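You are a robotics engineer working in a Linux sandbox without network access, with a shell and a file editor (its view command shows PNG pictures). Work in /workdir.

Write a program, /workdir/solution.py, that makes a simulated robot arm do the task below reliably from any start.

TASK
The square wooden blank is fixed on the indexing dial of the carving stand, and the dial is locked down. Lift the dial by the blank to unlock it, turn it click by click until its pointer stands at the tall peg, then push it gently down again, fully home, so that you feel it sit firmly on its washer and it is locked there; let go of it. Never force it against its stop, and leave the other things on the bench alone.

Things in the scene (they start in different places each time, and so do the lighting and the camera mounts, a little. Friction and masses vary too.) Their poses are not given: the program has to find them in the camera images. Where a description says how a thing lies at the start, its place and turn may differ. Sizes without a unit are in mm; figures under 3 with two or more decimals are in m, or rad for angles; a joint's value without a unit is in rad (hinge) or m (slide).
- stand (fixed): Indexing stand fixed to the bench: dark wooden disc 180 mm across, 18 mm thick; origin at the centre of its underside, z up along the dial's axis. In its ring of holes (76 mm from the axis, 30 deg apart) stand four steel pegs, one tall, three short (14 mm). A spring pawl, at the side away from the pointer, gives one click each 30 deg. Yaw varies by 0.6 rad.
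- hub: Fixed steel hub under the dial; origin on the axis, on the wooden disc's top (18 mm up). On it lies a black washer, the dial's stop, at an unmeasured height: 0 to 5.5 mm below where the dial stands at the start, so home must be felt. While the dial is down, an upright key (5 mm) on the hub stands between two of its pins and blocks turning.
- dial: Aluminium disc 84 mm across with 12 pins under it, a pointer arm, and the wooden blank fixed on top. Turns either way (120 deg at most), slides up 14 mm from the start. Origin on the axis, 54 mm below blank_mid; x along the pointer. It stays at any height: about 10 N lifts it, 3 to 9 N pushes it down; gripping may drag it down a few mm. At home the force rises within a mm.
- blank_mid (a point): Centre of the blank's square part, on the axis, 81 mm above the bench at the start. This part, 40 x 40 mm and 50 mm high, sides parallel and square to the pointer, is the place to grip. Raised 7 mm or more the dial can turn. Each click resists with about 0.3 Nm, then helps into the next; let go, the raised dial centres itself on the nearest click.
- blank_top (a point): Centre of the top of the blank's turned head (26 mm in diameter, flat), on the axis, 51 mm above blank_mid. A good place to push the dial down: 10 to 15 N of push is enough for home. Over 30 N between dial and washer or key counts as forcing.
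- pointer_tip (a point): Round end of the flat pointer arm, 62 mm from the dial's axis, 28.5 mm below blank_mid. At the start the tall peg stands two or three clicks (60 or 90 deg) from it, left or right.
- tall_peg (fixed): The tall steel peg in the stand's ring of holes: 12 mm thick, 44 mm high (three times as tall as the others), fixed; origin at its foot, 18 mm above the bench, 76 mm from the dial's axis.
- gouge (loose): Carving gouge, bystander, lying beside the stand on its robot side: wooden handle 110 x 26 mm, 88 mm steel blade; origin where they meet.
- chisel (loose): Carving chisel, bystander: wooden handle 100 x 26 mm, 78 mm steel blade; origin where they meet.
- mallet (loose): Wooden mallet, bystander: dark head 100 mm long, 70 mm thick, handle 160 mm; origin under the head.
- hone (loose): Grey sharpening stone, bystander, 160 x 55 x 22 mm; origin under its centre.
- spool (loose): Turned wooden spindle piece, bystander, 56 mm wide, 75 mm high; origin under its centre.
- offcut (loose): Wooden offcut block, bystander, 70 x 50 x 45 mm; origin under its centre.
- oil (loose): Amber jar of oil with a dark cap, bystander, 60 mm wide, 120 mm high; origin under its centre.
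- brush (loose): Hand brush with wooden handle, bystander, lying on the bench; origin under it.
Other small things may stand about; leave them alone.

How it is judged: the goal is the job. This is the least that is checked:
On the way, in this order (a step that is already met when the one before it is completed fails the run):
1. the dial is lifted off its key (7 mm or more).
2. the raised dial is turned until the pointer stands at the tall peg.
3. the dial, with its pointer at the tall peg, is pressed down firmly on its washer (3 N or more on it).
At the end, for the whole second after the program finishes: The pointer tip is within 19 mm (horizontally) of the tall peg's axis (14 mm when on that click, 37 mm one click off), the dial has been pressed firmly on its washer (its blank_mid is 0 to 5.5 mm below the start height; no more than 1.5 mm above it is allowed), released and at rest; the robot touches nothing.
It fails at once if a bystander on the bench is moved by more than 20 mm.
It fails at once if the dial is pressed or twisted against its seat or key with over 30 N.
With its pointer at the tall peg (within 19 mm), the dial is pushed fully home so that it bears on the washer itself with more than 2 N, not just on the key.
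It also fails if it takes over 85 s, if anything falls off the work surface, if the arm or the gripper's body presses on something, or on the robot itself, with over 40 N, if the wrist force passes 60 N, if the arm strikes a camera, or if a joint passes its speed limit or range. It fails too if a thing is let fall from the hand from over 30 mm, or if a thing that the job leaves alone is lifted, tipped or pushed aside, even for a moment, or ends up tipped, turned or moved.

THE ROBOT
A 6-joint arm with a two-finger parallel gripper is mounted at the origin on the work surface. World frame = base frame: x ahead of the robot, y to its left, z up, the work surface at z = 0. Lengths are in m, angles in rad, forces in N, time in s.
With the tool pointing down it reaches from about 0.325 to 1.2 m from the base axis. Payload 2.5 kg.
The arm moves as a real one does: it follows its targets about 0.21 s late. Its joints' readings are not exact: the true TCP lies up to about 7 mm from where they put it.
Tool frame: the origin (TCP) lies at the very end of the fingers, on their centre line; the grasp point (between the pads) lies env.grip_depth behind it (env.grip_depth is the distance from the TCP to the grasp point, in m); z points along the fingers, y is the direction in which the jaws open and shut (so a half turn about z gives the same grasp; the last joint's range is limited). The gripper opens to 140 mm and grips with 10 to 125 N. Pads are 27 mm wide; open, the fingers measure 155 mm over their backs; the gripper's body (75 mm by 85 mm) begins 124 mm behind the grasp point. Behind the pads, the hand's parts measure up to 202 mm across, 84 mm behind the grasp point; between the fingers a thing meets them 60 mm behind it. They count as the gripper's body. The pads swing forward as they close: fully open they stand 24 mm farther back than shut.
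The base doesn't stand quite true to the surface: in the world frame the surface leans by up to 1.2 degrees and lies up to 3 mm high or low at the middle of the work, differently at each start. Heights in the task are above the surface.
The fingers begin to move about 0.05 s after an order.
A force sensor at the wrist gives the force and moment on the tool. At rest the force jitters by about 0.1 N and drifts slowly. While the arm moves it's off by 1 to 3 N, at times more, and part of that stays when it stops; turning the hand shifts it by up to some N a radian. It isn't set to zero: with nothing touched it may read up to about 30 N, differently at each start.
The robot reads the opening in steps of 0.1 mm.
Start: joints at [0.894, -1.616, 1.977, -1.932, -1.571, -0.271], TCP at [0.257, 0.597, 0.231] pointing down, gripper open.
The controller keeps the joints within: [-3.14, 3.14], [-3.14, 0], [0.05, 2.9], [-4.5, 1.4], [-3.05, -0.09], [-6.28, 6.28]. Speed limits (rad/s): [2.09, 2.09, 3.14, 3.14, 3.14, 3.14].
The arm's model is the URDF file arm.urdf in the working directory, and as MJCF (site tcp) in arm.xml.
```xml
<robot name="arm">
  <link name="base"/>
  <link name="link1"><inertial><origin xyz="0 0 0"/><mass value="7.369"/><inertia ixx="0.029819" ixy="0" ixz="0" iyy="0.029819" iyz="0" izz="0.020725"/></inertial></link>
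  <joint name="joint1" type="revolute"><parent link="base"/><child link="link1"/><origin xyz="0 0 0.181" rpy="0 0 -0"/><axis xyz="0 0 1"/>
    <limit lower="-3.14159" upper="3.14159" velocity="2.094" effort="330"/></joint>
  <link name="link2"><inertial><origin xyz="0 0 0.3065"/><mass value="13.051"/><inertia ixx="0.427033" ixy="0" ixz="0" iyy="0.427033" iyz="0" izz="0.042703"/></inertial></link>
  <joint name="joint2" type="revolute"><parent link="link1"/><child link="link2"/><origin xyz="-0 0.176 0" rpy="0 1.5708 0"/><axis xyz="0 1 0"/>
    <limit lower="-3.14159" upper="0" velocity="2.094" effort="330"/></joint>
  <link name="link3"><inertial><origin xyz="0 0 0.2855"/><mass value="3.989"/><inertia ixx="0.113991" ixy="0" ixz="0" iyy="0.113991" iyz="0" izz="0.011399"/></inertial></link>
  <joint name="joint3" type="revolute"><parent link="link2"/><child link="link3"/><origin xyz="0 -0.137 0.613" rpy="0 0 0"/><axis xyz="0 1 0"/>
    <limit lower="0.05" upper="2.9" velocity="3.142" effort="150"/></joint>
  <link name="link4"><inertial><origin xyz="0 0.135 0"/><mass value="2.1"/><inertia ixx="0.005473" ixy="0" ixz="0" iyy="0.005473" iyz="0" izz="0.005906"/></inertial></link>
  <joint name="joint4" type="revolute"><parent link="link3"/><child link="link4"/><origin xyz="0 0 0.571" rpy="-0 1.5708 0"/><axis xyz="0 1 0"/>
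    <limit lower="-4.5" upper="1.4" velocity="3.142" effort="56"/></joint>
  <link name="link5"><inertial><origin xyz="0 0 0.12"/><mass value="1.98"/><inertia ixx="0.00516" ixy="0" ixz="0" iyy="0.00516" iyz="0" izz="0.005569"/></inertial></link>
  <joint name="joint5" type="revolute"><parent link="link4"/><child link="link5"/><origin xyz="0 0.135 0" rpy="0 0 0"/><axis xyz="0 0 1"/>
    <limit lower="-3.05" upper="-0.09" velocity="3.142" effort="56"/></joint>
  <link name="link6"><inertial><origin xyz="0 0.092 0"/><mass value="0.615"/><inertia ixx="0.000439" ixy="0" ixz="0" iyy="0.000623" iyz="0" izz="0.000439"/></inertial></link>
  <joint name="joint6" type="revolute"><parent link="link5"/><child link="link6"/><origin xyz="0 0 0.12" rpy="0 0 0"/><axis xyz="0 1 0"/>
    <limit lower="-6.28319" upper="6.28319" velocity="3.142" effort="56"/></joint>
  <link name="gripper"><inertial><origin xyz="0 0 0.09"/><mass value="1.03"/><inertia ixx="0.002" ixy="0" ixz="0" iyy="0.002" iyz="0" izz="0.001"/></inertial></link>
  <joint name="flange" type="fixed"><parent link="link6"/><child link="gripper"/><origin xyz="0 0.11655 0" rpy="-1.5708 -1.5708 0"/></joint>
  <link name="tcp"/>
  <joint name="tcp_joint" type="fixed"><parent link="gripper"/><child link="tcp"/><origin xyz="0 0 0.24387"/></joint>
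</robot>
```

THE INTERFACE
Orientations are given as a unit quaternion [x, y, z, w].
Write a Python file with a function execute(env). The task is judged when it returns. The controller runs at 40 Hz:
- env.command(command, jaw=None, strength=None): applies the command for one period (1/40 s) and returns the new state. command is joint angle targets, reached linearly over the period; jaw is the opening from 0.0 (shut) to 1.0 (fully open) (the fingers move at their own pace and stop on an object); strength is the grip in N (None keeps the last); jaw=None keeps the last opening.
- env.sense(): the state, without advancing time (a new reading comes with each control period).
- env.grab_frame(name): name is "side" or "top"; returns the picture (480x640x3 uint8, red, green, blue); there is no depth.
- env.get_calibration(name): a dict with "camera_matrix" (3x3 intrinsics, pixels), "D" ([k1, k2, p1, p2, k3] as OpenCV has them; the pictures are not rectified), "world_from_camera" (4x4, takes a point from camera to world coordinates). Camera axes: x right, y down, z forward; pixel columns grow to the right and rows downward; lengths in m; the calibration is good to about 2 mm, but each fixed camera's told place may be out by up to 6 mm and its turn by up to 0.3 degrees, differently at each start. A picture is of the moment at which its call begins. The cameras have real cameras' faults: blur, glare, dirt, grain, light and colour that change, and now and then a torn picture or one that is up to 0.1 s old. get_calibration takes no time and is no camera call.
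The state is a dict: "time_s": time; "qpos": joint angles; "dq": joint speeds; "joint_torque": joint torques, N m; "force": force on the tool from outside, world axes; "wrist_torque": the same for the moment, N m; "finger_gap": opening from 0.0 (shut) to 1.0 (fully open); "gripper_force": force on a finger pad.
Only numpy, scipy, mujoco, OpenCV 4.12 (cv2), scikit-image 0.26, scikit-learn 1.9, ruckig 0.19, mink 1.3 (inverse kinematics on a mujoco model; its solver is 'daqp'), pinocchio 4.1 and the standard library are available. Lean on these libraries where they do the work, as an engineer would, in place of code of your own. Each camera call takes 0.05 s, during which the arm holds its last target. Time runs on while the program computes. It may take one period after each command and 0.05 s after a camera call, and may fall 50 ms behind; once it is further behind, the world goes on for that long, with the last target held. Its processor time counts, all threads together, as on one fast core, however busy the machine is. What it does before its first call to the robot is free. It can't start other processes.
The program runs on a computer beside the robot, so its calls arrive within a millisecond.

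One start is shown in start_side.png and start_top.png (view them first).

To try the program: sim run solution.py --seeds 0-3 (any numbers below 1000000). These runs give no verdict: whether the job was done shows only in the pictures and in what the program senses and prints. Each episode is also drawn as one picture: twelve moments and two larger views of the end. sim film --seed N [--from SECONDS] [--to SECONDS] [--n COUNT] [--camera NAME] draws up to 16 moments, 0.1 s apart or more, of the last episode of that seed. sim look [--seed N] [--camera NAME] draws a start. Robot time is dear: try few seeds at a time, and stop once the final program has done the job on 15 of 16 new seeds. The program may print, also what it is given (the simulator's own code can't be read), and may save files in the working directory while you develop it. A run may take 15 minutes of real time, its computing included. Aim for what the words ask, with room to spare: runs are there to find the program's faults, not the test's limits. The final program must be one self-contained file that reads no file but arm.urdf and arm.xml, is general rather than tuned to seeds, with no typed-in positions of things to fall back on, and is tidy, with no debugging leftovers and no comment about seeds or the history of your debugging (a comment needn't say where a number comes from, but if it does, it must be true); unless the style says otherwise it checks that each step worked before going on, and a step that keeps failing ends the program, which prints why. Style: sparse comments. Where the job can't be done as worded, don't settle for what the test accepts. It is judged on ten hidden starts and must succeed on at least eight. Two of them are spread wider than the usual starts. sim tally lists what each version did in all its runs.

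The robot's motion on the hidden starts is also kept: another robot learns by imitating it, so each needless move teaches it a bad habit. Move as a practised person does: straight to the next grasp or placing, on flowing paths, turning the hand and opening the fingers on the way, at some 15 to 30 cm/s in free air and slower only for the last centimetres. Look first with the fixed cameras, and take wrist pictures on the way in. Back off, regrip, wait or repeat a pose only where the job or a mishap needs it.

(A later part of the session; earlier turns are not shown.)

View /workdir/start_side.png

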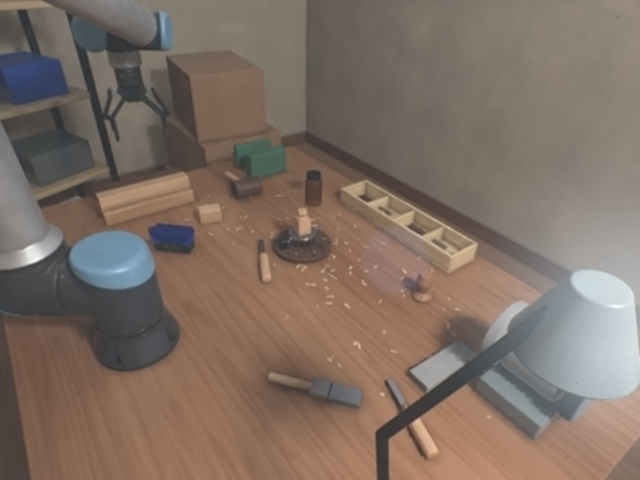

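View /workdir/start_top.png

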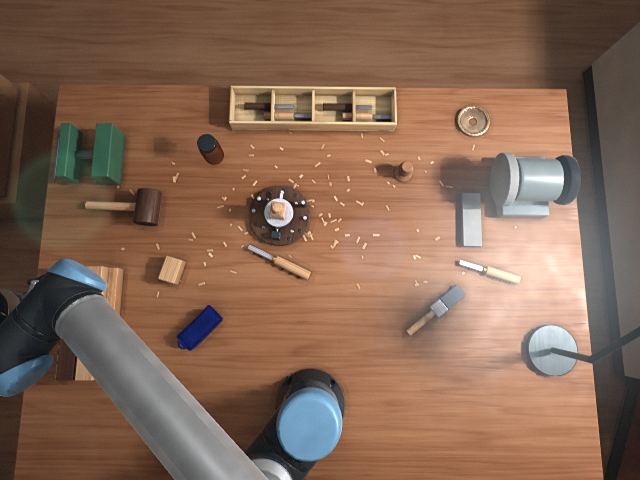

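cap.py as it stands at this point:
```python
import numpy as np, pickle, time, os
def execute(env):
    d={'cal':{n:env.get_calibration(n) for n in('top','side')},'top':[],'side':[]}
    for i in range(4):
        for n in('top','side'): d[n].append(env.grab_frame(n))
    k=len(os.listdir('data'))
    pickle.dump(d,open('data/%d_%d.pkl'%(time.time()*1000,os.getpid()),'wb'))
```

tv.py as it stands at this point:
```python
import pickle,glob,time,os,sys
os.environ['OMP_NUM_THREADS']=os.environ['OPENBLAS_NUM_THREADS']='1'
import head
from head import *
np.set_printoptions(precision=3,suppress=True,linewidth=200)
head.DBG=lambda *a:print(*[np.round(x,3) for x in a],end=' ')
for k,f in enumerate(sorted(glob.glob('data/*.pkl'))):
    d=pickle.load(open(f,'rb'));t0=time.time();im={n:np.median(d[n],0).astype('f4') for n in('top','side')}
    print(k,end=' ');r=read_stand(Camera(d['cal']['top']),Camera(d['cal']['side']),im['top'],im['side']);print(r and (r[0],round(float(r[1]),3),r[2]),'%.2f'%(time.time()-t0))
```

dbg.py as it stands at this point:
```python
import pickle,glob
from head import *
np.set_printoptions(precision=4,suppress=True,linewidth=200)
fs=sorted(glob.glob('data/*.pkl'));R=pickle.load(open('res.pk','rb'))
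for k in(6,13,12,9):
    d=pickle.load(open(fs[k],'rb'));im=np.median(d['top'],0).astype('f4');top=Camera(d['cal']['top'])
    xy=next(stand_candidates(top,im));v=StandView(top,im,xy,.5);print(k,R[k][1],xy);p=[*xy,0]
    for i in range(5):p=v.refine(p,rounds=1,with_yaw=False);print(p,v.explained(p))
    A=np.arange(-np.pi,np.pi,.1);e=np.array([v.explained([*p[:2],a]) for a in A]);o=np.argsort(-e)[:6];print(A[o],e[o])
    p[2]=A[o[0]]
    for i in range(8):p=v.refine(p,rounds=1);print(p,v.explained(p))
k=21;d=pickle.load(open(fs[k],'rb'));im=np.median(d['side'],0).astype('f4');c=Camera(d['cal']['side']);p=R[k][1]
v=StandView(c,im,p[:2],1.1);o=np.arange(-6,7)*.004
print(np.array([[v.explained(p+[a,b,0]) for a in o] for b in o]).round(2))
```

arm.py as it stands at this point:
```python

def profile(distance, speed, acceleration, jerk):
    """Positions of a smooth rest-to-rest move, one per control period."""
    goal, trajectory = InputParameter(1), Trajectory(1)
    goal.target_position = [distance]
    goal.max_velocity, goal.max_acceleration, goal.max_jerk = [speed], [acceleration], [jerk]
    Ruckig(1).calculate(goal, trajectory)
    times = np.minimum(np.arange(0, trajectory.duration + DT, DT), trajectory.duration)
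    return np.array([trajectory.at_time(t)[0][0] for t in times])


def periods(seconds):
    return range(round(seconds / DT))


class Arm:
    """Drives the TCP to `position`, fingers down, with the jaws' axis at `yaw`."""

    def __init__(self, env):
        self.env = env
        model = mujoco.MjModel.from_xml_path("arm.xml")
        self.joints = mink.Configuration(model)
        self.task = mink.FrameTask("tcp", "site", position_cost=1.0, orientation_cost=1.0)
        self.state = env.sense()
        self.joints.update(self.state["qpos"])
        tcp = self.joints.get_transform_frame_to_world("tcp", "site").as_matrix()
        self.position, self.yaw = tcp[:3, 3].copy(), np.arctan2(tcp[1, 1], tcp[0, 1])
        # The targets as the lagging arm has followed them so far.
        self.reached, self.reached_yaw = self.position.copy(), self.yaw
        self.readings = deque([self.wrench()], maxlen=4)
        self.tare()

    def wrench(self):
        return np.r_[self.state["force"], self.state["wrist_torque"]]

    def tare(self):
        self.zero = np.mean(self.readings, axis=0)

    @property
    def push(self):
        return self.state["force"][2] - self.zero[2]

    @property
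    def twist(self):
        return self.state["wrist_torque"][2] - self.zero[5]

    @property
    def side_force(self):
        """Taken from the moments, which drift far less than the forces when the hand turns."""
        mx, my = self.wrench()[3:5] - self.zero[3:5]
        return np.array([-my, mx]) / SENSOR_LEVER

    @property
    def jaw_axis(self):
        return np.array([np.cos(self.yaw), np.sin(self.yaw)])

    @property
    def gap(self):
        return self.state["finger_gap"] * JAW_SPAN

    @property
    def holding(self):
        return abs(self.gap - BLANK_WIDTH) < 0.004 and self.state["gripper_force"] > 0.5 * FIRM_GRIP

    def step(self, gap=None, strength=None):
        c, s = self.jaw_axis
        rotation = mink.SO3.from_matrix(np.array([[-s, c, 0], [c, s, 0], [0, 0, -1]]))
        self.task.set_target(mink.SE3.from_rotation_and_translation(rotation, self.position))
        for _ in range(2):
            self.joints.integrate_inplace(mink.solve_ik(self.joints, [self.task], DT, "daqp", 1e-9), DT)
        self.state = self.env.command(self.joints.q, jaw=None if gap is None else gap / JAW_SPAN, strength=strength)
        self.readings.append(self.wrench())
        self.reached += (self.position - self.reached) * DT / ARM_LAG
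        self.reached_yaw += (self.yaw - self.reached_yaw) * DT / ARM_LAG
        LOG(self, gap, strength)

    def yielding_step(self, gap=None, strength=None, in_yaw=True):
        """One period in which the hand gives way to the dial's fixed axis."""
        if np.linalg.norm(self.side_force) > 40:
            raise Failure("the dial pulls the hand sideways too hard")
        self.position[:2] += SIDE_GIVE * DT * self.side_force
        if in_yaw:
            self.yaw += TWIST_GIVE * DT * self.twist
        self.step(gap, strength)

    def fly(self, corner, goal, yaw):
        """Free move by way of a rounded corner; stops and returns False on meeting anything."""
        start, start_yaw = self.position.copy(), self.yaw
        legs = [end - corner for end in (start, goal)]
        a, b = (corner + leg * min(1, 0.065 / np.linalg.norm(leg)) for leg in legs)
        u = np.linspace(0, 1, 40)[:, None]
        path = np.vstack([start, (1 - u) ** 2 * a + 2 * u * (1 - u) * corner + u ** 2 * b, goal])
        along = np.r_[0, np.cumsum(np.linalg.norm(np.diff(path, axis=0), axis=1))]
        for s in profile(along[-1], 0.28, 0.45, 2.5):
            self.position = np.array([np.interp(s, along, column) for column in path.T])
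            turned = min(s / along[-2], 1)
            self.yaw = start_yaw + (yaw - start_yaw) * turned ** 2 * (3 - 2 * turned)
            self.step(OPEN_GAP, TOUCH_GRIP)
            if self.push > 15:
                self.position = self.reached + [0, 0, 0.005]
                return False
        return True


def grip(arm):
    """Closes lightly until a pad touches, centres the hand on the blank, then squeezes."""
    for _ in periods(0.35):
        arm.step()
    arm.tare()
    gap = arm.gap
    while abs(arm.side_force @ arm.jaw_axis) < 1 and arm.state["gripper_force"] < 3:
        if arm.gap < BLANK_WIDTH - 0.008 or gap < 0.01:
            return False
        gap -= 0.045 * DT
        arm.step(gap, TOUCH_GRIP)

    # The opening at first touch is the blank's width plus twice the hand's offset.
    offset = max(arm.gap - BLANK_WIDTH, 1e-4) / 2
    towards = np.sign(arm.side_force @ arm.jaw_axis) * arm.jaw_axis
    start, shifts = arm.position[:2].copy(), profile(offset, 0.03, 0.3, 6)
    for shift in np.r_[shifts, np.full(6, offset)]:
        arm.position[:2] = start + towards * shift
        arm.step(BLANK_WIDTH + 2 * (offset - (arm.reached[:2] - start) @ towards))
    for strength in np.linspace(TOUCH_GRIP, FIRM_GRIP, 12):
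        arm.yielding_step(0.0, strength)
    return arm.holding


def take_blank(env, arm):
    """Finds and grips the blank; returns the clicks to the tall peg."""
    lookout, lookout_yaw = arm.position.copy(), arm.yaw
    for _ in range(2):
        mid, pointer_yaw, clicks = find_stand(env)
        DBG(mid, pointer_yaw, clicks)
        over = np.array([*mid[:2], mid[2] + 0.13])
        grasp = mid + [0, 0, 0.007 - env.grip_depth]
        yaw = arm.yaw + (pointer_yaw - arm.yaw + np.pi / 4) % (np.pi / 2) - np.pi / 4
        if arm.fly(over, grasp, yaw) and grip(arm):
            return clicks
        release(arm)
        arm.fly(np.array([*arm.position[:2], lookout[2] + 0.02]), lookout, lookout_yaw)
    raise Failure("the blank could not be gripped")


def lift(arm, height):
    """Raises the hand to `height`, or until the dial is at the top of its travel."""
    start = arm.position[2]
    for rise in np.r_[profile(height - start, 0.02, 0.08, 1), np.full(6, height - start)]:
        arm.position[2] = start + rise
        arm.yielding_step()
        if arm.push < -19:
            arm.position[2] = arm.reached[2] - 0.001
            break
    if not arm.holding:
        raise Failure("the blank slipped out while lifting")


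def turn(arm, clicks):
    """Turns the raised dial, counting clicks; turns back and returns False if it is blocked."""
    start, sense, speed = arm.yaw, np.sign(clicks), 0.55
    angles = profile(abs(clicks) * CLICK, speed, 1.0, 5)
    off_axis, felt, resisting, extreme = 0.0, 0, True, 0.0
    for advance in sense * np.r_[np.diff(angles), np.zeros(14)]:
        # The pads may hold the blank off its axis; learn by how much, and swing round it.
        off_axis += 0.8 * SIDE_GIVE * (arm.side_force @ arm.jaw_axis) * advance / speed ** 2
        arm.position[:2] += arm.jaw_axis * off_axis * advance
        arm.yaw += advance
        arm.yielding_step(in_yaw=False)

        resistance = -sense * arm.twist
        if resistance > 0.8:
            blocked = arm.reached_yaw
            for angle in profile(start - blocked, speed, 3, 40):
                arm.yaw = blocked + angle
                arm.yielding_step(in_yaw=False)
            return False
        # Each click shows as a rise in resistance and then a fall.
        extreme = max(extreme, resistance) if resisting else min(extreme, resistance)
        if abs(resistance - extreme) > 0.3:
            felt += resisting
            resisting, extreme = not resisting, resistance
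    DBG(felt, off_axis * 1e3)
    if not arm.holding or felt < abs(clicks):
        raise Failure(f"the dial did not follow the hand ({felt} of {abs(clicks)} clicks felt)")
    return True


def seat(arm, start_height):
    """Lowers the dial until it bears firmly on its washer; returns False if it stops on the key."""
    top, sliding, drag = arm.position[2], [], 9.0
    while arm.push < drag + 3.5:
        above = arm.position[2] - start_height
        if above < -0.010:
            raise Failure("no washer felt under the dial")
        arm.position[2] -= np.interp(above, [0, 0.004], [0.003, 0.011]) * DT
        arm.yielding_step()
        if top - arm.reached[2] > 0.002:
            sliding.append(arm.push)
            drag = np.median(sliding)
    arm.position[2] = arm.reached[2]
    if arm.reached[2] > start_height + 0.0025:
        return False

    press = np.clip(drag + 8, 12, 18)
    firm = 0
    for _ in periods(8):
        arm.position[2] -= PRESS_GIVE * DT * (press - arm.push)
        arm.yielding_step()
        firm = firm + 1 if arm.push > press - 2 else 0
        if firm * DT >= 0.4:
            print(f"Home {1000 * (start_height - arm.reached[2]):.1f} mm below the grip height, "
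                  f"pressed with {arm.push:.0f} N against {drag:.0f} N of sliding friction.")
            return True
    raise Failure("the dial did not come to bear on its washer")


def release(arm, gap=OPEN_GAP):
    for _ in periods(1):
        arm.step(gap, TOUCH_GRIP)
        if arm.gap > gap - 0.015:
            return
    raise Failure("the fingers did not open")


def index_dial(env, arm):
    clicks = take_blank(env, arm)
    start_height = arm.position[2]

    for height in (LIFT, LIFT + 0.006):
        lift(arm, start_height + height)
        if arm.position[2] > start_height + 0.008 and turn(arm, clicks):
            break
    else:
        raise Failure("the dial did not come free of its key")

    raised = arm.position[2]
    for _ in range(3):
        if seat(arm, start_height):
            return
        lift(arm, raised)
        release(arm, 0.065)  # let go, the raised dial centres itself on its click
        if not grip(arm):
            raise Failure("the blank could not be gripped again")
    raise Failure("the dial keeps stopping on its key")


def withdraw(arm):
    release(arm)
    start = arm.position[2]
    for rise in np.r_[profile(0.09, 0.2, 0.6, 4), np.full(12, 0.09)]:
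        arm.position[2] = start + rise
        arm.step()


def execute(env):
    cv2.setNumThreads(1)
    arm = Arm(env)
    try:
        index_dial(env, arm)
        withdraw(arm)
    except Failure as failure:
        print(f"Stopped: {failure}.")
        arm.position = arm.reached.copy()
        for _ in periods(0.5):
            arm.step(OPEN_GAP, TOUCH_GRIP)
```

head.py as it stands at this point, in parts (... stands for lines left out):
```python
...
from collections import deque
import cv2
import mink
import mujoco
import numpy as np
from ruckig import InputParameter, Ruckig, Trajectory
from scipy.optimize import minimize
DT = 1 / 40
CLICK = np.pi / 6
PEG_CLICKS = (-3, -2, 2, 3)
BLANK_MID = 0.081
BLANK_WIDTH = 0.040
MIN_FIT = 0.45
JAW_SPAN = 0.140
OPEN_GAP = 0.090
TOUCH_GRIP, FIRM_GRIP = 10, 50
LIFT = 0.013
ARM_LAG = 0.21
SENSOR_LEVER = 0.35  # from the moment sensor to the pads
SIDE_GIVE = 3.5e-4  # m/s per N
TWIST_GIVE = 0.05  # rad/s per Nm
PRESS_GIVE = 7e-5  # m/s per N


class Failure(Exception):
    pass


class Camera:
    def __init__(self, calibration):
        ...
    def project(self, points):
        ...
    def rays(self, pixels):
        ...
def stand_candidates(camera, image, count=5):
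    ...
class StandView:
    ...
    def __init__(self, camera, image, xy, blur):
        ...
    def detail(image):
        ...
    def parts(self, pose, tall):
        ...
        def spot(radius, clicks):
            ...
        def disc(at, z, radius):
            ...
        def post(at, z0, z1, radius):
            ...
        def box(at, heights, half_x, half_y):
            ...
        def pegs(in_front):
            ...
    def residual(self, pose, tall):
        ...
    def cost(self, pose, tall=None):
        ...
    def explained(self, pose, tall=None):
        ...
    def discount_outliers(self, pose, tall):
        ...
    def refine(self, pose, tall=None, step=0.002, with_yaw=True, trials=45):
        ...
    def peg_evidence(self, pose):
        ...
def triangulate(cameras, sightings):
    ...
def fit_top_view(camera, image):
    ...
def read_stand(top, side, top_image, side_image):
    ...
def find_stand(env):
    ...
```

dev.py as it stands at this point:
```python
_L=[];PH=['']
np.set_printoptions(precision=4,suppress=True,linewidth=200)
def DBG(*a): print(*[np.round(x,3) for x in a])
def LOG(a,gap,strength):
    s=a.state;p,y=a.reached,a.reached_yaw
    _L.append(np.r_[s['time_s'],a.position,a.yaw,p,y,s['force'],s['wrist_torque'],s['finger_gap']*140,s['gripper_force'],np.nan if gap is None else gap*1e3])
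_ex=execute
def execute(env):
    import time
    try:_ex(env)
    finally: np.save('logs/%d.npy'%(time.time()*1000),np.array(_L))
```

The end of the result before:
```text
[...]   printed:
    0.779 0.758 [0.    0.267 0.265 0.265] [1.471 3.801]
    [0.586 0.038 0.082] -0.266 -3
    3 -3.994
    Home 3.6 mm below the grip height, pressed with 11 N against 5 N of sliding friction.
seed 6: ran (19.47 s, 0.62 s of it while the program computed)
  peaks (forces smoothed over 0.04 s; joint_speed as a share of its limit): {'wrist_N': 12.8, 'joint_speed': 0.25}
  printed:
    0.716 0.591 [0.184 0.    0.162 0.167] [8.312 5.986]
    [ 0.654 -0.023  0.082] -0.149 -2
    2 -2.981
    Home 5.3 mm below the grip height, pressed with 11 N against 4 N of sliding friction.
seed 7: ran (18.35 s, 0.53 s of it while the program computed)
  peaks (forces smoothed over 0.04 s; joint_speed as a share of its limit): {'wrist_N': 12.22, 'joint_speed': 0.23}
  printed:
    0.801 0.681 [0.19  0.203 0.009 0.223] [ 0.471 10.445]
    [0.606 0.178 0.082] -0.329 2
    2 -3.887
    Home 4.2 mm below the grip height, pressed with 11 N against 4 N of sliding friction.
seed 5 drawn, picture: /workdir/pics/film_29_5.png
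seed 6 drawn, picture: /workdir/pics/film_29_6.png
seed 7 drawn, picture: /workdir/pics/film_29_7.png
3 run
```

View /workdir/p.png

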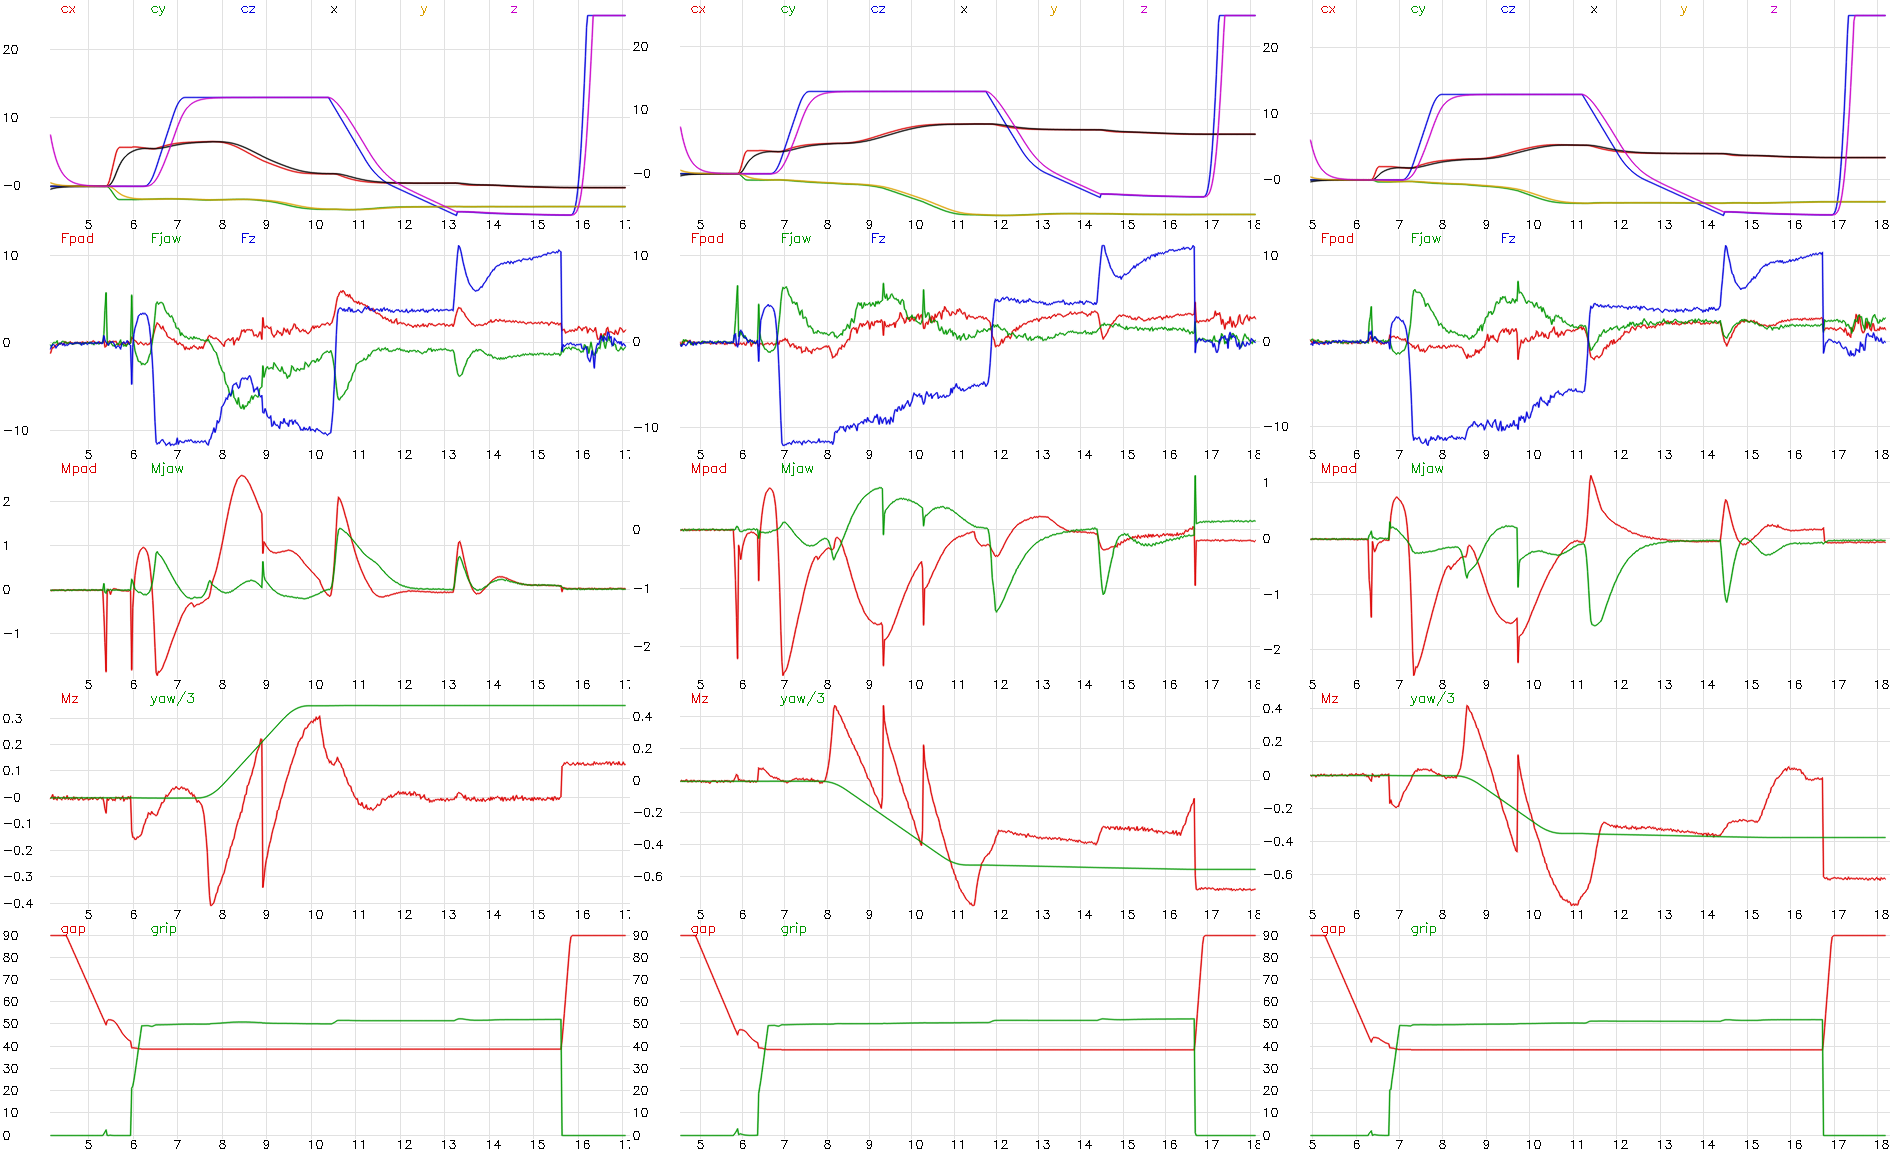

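```bash
cd /workdir; python - <<'E'
s=open('arm.py').read()
def R(a,b):
    global s
    assert a in s,a
    s=s.replace(a,b)
R('''strength=None, in_yaw=True):
        """One period in which the hand gives way to the dial's fixed axis."""''','''strength=None, in_yaw=False):
        """One period in which the hand gives way to the dial's fixed axis.

        Turning the hand shifts the zero of the twist reading, so `in_yaw` needs a tare at the present yaw.
        """''')
R("arm.yielding_step(in_yaw=False)","arm.yielding_step()")
R("arm.yielding_step(0.0, strength)","arm.yielding_step(0.0, strength, in_yaw=True)")
R("def lift(arm, height):","def lift(arm, height, in_yaw=False):")
R('''start + rise
        arm.yielding_step()''','''start + rise
        arm.yielding_step(in_yaw=in_yaw)''')
R("lift(arm, start_height + height)","lift(arm, start_height + height, in_yaw=True)")
R("        arm.step(BLANK_WIDTH + 2 * (offset - (arm.reached[:2] - start) @ towards))",
"        gap = min(gap, BLANK_WIDTH + 2 * (offset - (arm.reached[:2] - start) @ towards))\n        arm.step(gap)")
R("off_axis, felt, resisting, extreme = 0.0, 0, True, 0.0","off_axis, turned, resistance = 0.0, [], []")
a=s.index("        resistance = -sense");b=s.index("    if not arm.holding or felt")
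s=s[:a]+'''        turned.append(abs(arm.reached_yaw - start) / CLICK)
        resistance.append(-sense * arm.twist)
        if turned[-1] < 0.6 and resistance[-1] > 0.75:
            blocked = arm.reached_yaw
            for angle in profile(start - blocked, speed, 3, 40):
                arm.yaw = blocked + angle
                arm.yielding_step()
            return False

    # The resistance jumps each time the pawl is driven out of a notch.
    notches = [np.array(resistance)[np.round(turned) == k] for k in range(abs(clicks))]
    felt = sum((r - np.minimum.accumulate(r)).max() > 0.2 for r in notches)
    DBG(np.array([(r - np.minimum.accumulate(r)).max() for r in notches]), off_axis * 1e3)
'''+s[b:]
R("arm.position[2], [], 9.0","arm.position[2], [], 16.0")
R('''    arm.position[2] = arm.reached[2]
    if arm.reached[2] > start_height + 0.0025:
        return False

    press = np.clip(drag + 8, 12, 18)
    firm = 0
''','''    if arm.reached[2] > start_height + 0.0025:
        arm.position[2] = arm.reached[2]
        return False

    arm.position[2] = arm.reached[2] - 0.0003
    press, firm = drag + 9, 0
''')
R("firm * DT >= 0.4","firm * DT >= 0.5")
open('arm.py','w').write(s)
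h=open('head.py').read().replace("PRESS_GIVE = 7e-5","PRESS_GIVE = 9e-5");open('head.py','w').write(h)
E
cat > dev.py <<'E'
_L=[]
np.set_printoptions(precision=4,suppress=True,linewidth=200)
def DBG(*a): print(*[np.round(x,3) for x in a])
def LOG(a,gap,strength):
    s=a.state
    _L.append(np.r_[s['time_s'],a.position,a.yaw,a.reached,a.reached_yaw,s['force'],s['wrist_torque'],s['finger_gap']*140,s['gripper_force'],np.nan if gap is None else gap*1e3])
_ex=execute;_fs=find_stand;_S=[]
def _crop(env,p):
    t=[]
    for n in('top','side'):
        im=np.median([env.grab_frame(n) for _ in range(3)],0).astype('f4');u=Camera(env.get_calibration(n)).project(np.r_[p[:2],.04])
        c=cv2.getRectSubPix(im,(80,80),tuple(np.round(u)+.5));lo,hi=np.percentile(c,[.2,99.8]);c=np.clip((c-lo)/(hi-lo),0,1)**.7*255
        t.append(cv2.resize(c[...,::-1].astype('u1'),None,fx=4,fy=4,interpolation=cv2.INTER_CUBIC))
    return np.hstack(t)
def find_stand(env):
    r=_fs(env);first=not _S;_S.append(r)
    return FAULT(r,first)
def FAULT(r,first): return r
def execute(env):
    import time
    q0=env.sense()['qpos'].copy()
    try:_ex(env)
    finally: np.save('logs/%d.npy'%(time.time()*1000),np.array(_L))
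    q=env.sense()['qpos'].copy()
    for s in profile(1,1,2,10): env.command(q+[.6*s,0,0,0,0,0]+np.array([0,-.15,0,0,0,0])*min(1,3*s))
    for i in range(10): env.command(q+[.6,-.15,0,0,0,0])
    c=_crop(env,_S[0][0]);cv2.putText(c,str(_S[0][2]),(5,20),0,.7,(255,0,0),2);cv2.imwrite('logs/%d.png'%(time.time()*1000),c)
E
cat > ends.py <<'E'
import cv2,glob,sys,numpy as np
I=[cv2.imread(f) for f in sorted(glob.glob('logs/*.png'))[-int(sys.argv[1]):]]
while len(I)%2:I.append(I[0]*0)
cv2.imwrite('e.png',np.vstack([np.hstack(I[i:i+2]) for i in range(0,len(I),2)]))
E
cat head.py arm.py dev.py > t.py; sim run t.py --seeds 6-9; python plot.py 4 3; python ends.py 4
sim run cap.py --seeds 100-139 | tail -1; python tv.py | tail -40
```

View /workdir/p.png

View /workdir/e.png

```text
seed 6: ran (21.09 s, 0.62 s of it while the program computed)
  peaks (forces smoothed over 0.04 s; joint_speed as a share of its limit): {'wrist_N': 12.81, 'joint_speed': 0.28}
  printed:
    0.716 0.591 [0.184 0.    0.162 0.167] [8.312 5.986]
    [ 0.654 -0.023  0.082] -0.149 -2
    [0.438 0.584] -2.982
    Home 5.4 mm below the grip height, pressed with 12 N against 4 N of sliding friction.
seed 7: ran (20.02 s, 0.6 s of it while the program computed)
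  peaks (forces smoothed over 0.04 s; joint_speed as a share of its limit): {'wrist_N': 12.63, 'joint_speed': 0.28}
  printed:
    0.801 0.681 [0.19  0.203 0.009 0.223] [ 0.471 10.445]
    [0.606 0.178 0.082] -0.329 2
    [0.41  0.563] -3.885
    Home 4.3 mm below the grip height, pressed with 11 N against 4 N of sliding friction.
seed 8: ran (20.77 s, 0.54 s of it while the program computed)
  peaks (forces smoothed over 0.04 s; joint_speed as a share of its limit): {'wrist_N': 15.55, 'joint_speed': 0.37}
  printed:
    0.831 0.649 [0.245 0.244 0.249 0.   ] [-4.141 -8.147]
    [0.436 0.131 0.08 ] 0.338 3
    [0.429 0.595 0.632] -0.23
    Home 4.6 mm below the grip height, pressed with 13 N against 5 N of sliding friction.
seed 9: ran (20.78 s, 0.58 s of it while the program computed)
  peaks (forces smoothed over 0.04 s; joint_speed as a share of its limit): {'wrist_N': 12.79, 'joint_speed': 0.29}
  printed:
    0.574 0.579 [0.    0.067 0.079 0.081] [-20.459  -6.499]
    [ 0.632 -0.048  0.079] 0.331 -3
    [0.446 0.595 0.599] -7.412
    Home 1.6 mm below the grip height, pressed with 12 N against 4 N of sliding friction.
seed 6 drawn, picture: /workdir/pics/film_33_6.png
seed 7 drawn, picture: /workdir/pics/film_33_7.png
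seed 8 drawn, picture: /workdir/pics/film_33_8.png
seed 9 drawn, picture: /workdir/pics/film_33_9.png
4 run
40 run
24 0.817 0.744 [0.332 0.318 0.309 0.   ] [-4.363 -4.97 ] (array([0.524, 0.048, 0.08 ]), 0.11, 3) 0.73
25 0.833 0.642 [0.    0.294 0.303 0.296] [-10.515 -19.306] (array([ 0.591, -0.072,  0.078]), -0.244, -3) 0.73
26 0.715 0.187 [0.005 0.002 0.    0.   ] [-2.582 26.915] None 0.84
27 0.711 0.641 [0.    0.128 0.141 0.168] [-5.36  -3.376] (array([ 0.54 , -0.163,  0.08 ]), 0.43, -3) 0.80
28 0.809 0.728 [0.27  0.262 0.    0.245] [-1.746 -5.127] (array([0.541, 0.042, 0.08 ]), -0.451, 2) 0.83
29 0.804 0.662 [0.279 0.27  0.    0.239] [ -8.607 -12.117] (array([0.485, 0.089, 0.079]), 0.007, 2) 0.76
30 0.781 0.745 [0.    0.244 0.222 0.22 ] [-2.56  -1.218] (array([ 0.562, -0.138,  0.081]), -0.052, -3) 0.80
31 0.781 0.57 [0.287 0.28  0.263 0.   ] [-7.598  7.337] (array([ 0.503, -0.035,  0.082]), 0.275, 3) 0.75
32 0.828 0.761 [0.262 0.    0.187 0.256] [11.735 15.726] (array([0.549, 0.025, 0.083]), 0.165, -2) 0.77
33 0.785 0.759 [0.282 0.26  0.254 0.   ] [ 4.12 14.86] (array([0.623, 0.172, 0.083]), -0.198, 3) 0.72
34 0.804 0.712 [0.404 0.424 0.406 0.   ] [21.21   2.075] (array([0.596, 0.005, 0.082]), 0.001, 3) 0.73
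35 0.786 0.584 [0.207 0.199 0.2   0.   ] [10.226 15.602] (array([0.646, 0.084, 0.083]), 0.062, 3) 0.73
36 0.813 0.695 [0.335 0.266 0.292 0.   ] [ 9.363 10.936] (array([ 0.531, -0.214,  0.083]), 0.399, 3) 0.75
37 0.696 0.569 [0.    0.104 0.105 0.116] [ -0.977 -12.848] (array([ 0.588, -0.116,  0.079]), 0.257, -3) 0.75
38 0.755 0.58 [0.    0.171 0.172 0.168] [-7.074 -1.322] (array([ 0.553, -0.107,  0.08 ]), 0.128, -3) 0.72
39 0.708 0.663 [0.148 0.142 0.    0.158] [ 0.571 -7.082] (array([ 0.546, -0.079,  0.08 ]), 0.382, 2) 0.74
40 0.833 0.824 [0.42  0.452 0.436 0.   ] [9.551 1.55 ] (array([0.449, 0.193, 0.082]), 0.537, 3) 0.76
41 0.694 0.564 [0.    0.176 0.155 0.191] [ 5.546 -8.772] (array([ 0.53 , -0.102,  0.08 ]), 0.185, -3) 0.77
42 0.77 0.643 [0.    0.26  0.264 0.277] [13.892 -1.436] (array([0.624, 0.114, 0.081]), -0.344, -3) 0.72
43 0.77 0.692 [0.209 0.194 0.    0.202] [ 3.933 -0.278] (array([0.561, 0.074, 0.081]), -0.43, 2) 0.70
44 0.719 0.661 [0.    0.115 0.095 0.133] [-15.862  -0.74 ] (array([ 0.641, -0.113,  0.08 ]), 0.187, -3) 0.75
45 0.677 0.508 [0.087 0.001 0.056 0.085] [ 6.366 11.108] (array([ 0.639, -0.14 ,  0.083]), 0.089, -2) 0.79
46 0.85 0.714 [0.36  0.    0.386 0.34 ] [10.781 -6.328] (array([0.432, 0.133, 0.081]), -0.193, -2) 0.75
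47 0.695 0.713 [0.358 0.347 0.316 0.   ] [  1.867 -10.317] (array([ 0.651, -0.133,  0.08 ]), -0.378, 3) 0.76
48 0.814 0.744 [0.245 0.237 0.    0.277] [-17.984   0.814] (array([0.496, 0.095, 0.08 ]), 0.291, 2) 0.69
49 0.838 0.789 [0.607 0.604 0.    0.607] [ 2.606 -0.372] (array([ 0.509, -0.106,  0.081]), 0.551, 2) 0.80
50 0.751 0.712 [0.238 0.221 0.    0.226] [-2.021  3.913] (array([0.425, 0.095, 0.081]), 0.578, 2) 0.70
51 0.818 0.745 [0.354 0.    0.334 0.331] [-0.189 -1.479] (array([ 0.482, -0.001,  0.081]), 0.49, -2) 0.71
52 0.83 0.623 [0.32  0.306 0.293 0.   ] [-9.116 -6.948] (array([0.584, 0.022, 0.08 ]), -0.115, 3) 0.73
53 0.752 0.714 [0.213 0.225 0.    0.207] [-1.233 -7.982] (array([ 0.442, -0.027,  0.08 ]), -0.4, 2) 0.74
54 0.748 0.557 [0.    0.185 0.182 0.205] [ -0.721 -11.068] (array([ 0.596, -0.073,  0.08 ]), -0.115, -3) 0.74
55 0.829 0.691 [0.384 0.357 0.335 0.   ] [ 2.149 -4.066] (array([0.611, 0.067, 0.081]), -0.422, 3) 0.70
56 0.826 0.805 [0.39  0.436 0.    0.409] [-6.808 11.341] (array([0.48 , 0.163, 0.082]), 0.46, 2) 0.75
57 0.737 0.653 [0.    0.287 0.268 0.253] [-10.353 -15.266] (array([ 0.523, -0.071,  0.078]), -0.467, -3) 0.73
58 0.637 0.679 [0.    0.077 0.084 0.105] [ 3.547 -6.753] (array([ 0.653, -0.016,  0.08 ]), 0.331, -3) 0.76
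59 0.851 0.718 [0.282 0.26  0.268 0.   ] [ 4.116 10.426] (array([ 0.555, -0.077,  0.083]), 0.59, 3) 0.78
60 0.779 0.64 [0.316 0.311 0.314 0.   ] [ 1.299 -5.696] (array([0.509, 0.068, 0.08 ]), 0.092, 3) 0.72
61 0.858 0.726 [0.454 0.462 0.    0.485] [ 3.495 -9.017] (array([0.635, 0.003, 0.08 ]), 0.149, 2) 0.73
62 0.75 0.552 [0.    0.137 0.159 0.164] [-8.883 -2.848] (array([0.605, 0.007, 0.08 ]), 0.525, -3) 0.78
63 0.829 0.698 [0.302 0.298 0.302 0.   ] [-9.643 -5.076] (array([0.529, 0.126, 0.08 ]), -0.513, 3) 0.71
```

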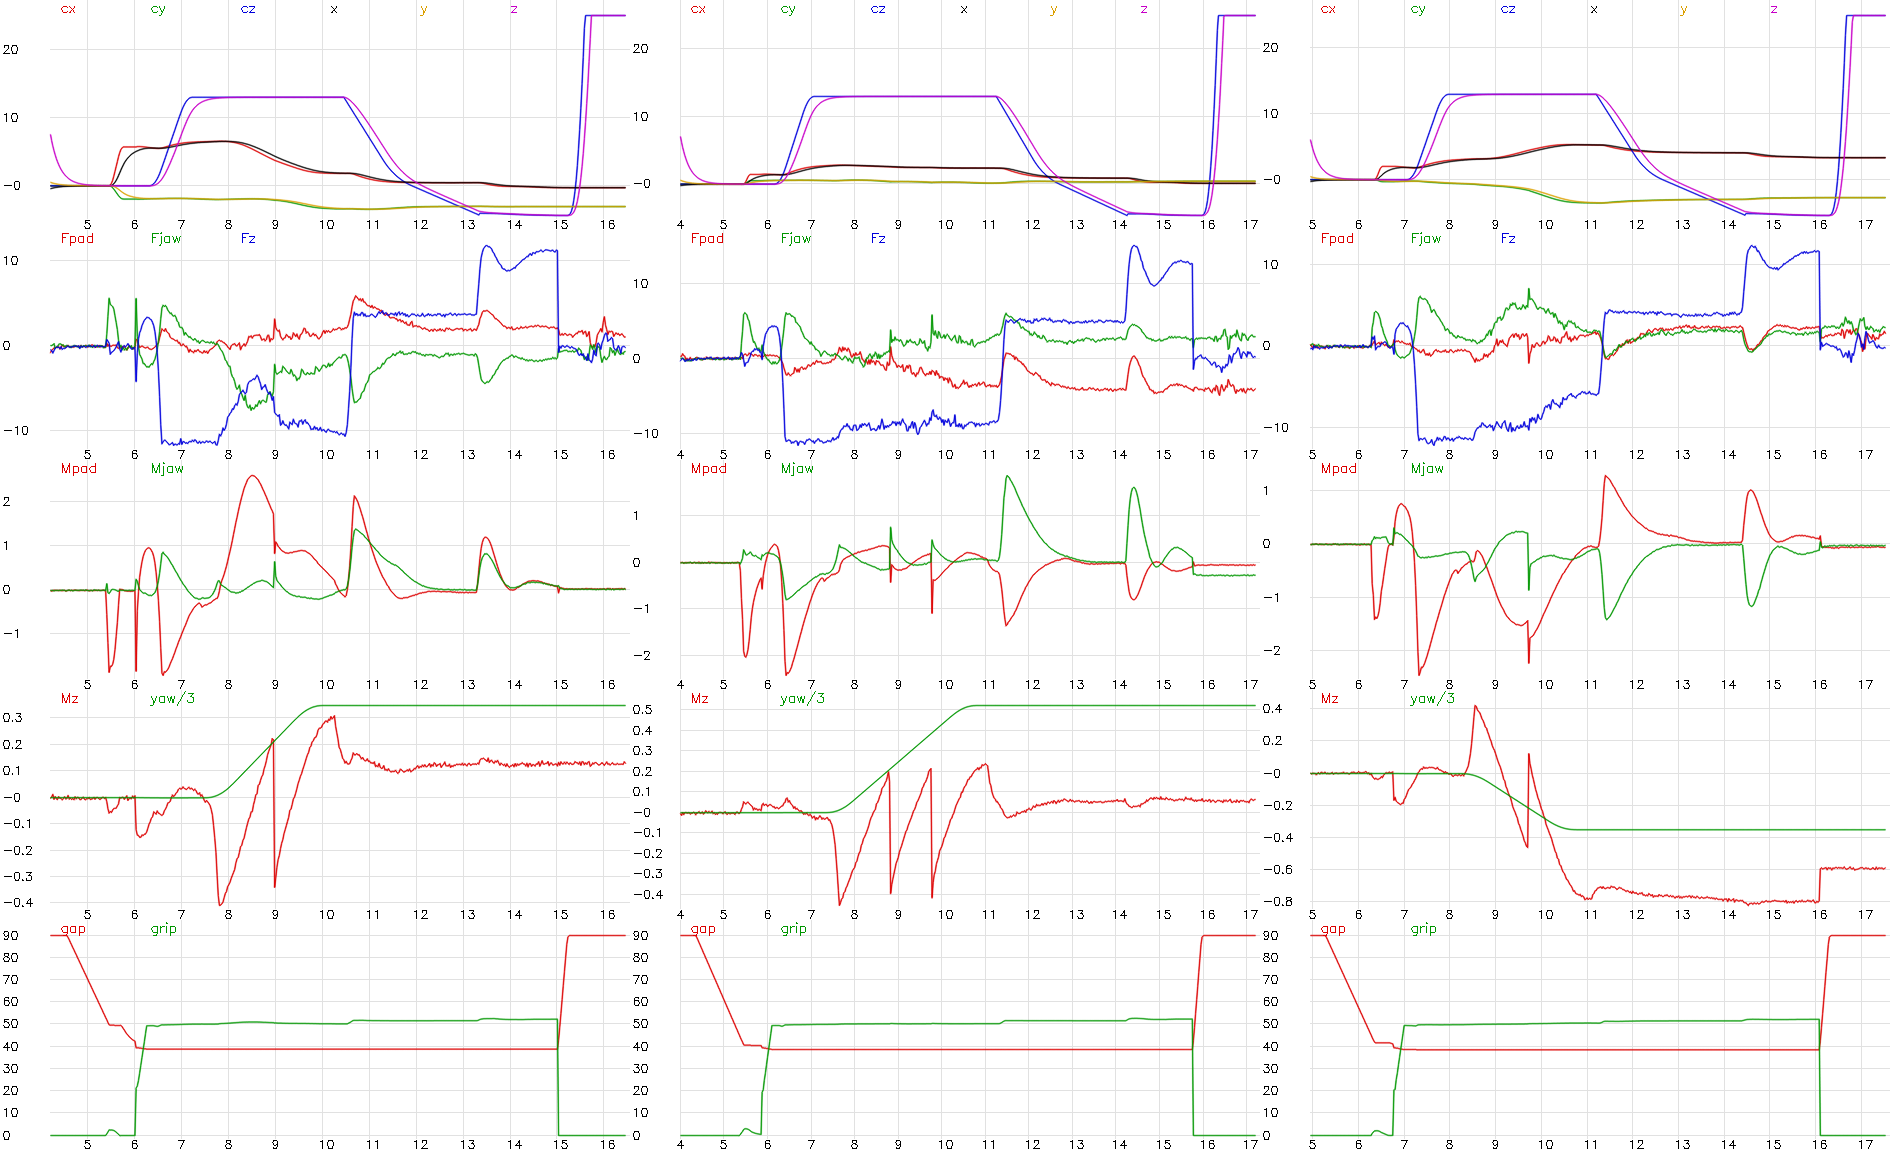

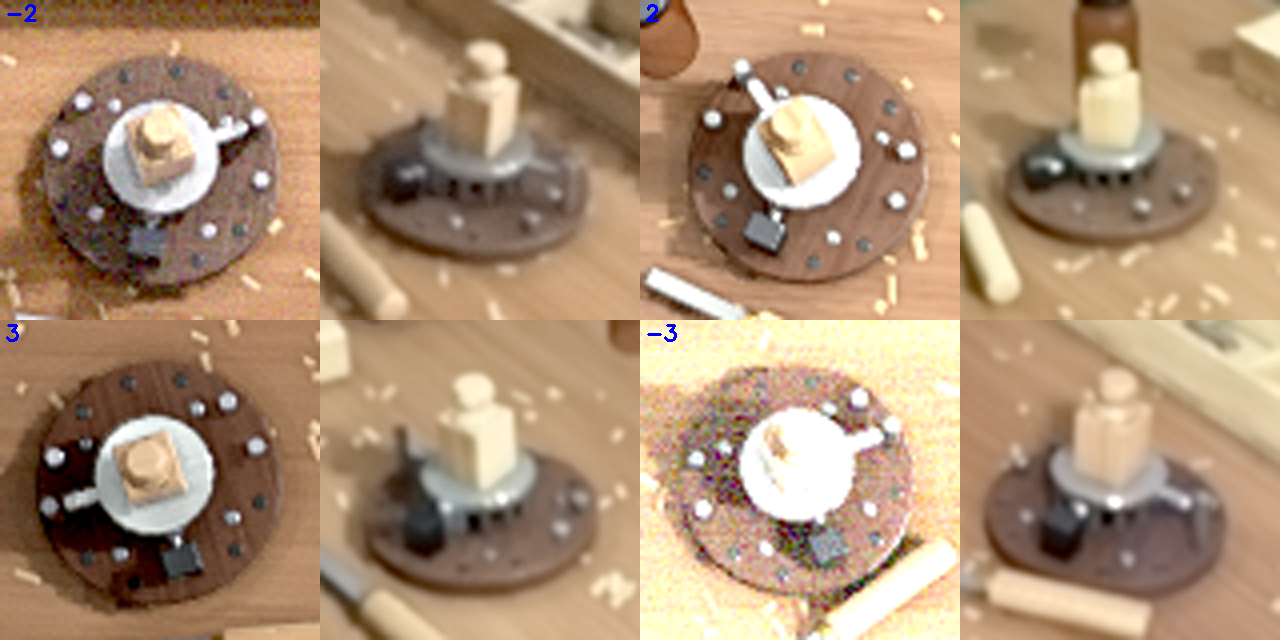

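```bash
cd /workdir; cat > dbg.py <<'E'
import pickle,glob,sys
from head import *
np.set_printoptions(precision=3,suppress=True,linewidth=200)
fs=sorted(glob.glob('data/*.pkl'))
d=pickle.load(open(fs[26],'rb'));cv2.imwrite('z.png',np.hstack([d['top'][0],d['side'][0]])[...,::-1])
T=[];F=[]
for k,f in enumerate(fs):
    d=pickle.load(open(f,'rb'));im=np.median(d['top'],0).astype('f4');top=Camera(d['cal']['top']);o=[]
    for xy in stand_candidates(top,im):
        view=StandView(top,im,xy,.5);pose=view.refine([*xy,0],step=.003,with_yaw=False,trials=14);e0=view.explained(pose);xy=pose[:2]
        view=StandView(top,im,xy,.5)
        A=np.arange(-np.pi/2,np.pi/2,.06);c=np.array([view.cost([*xy,a]) for a in A])
        pose=view.refine([*xy,A[c.argmin()]]);e1=view.explained(pose)
        tall=PEG_CLICKS[view.peg_evidence(pose).argmin()];view.discount_outliers(pose,tall)
        o.append([*xy,e0,e1,view.explained(pose,tall),np.log(np.median(c)/c.min())])
    o=np.array(o)
    if k==26:print(o)
    i=o[:,5].argmax();T.append([*o[i],i]);F.append(np.delete(o,i,0).max(0))
T=np.array(T);F=np.array(F);print(T.min(0),T.max(0));print(np.sort(F,0)[-4:]);print(np.sort(T,0)[:4])
E
OMP_NUM_THREADS=1 python dbg.py
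```

View /workdir/z.png

```text
[[ 0.656  0.024  0.408  0.626  0.73   0.475]
 [ 0.832  0.209  0.105  0.152  0.244  0.061]
 [ 0.812 -0.484  0.469  0.5    0.714  0.032]
 [ 0.36   0.397  0.183  0.214  0.311  0.096]
 [ 0.835 -0.165  0.104  0.143  0.215  0.055]]
[ 0.426 -0.257  0.274  0.459  0.573  0.252  0.   ] [0.656 0.199 0.689 0.743 0.859 0.746 1.   ]
[[0.897 0.449 0.34  0.361 0.626 0.142]
 [0.899 0.466 0.342 0.363 0.627 0.152]
 [0.911 0.468 0.364 0.375 0.639 0.153]
 [0.915 0.519 0.469 0.5   0.714 0.232]]
[[ 0.426 -0.257  0.274  0.459  0.573  0.252  0.   ]
 [ 0.426 -0.217  0.277  0.486  0.629  0.284  0.   ]
 [ 0.436 -0.203  0.292  0.556  0.637  0.31   0.   ]
 [ 0.439 -0.162  0.337  0.558  0.654  0.34   0.   ]]
```

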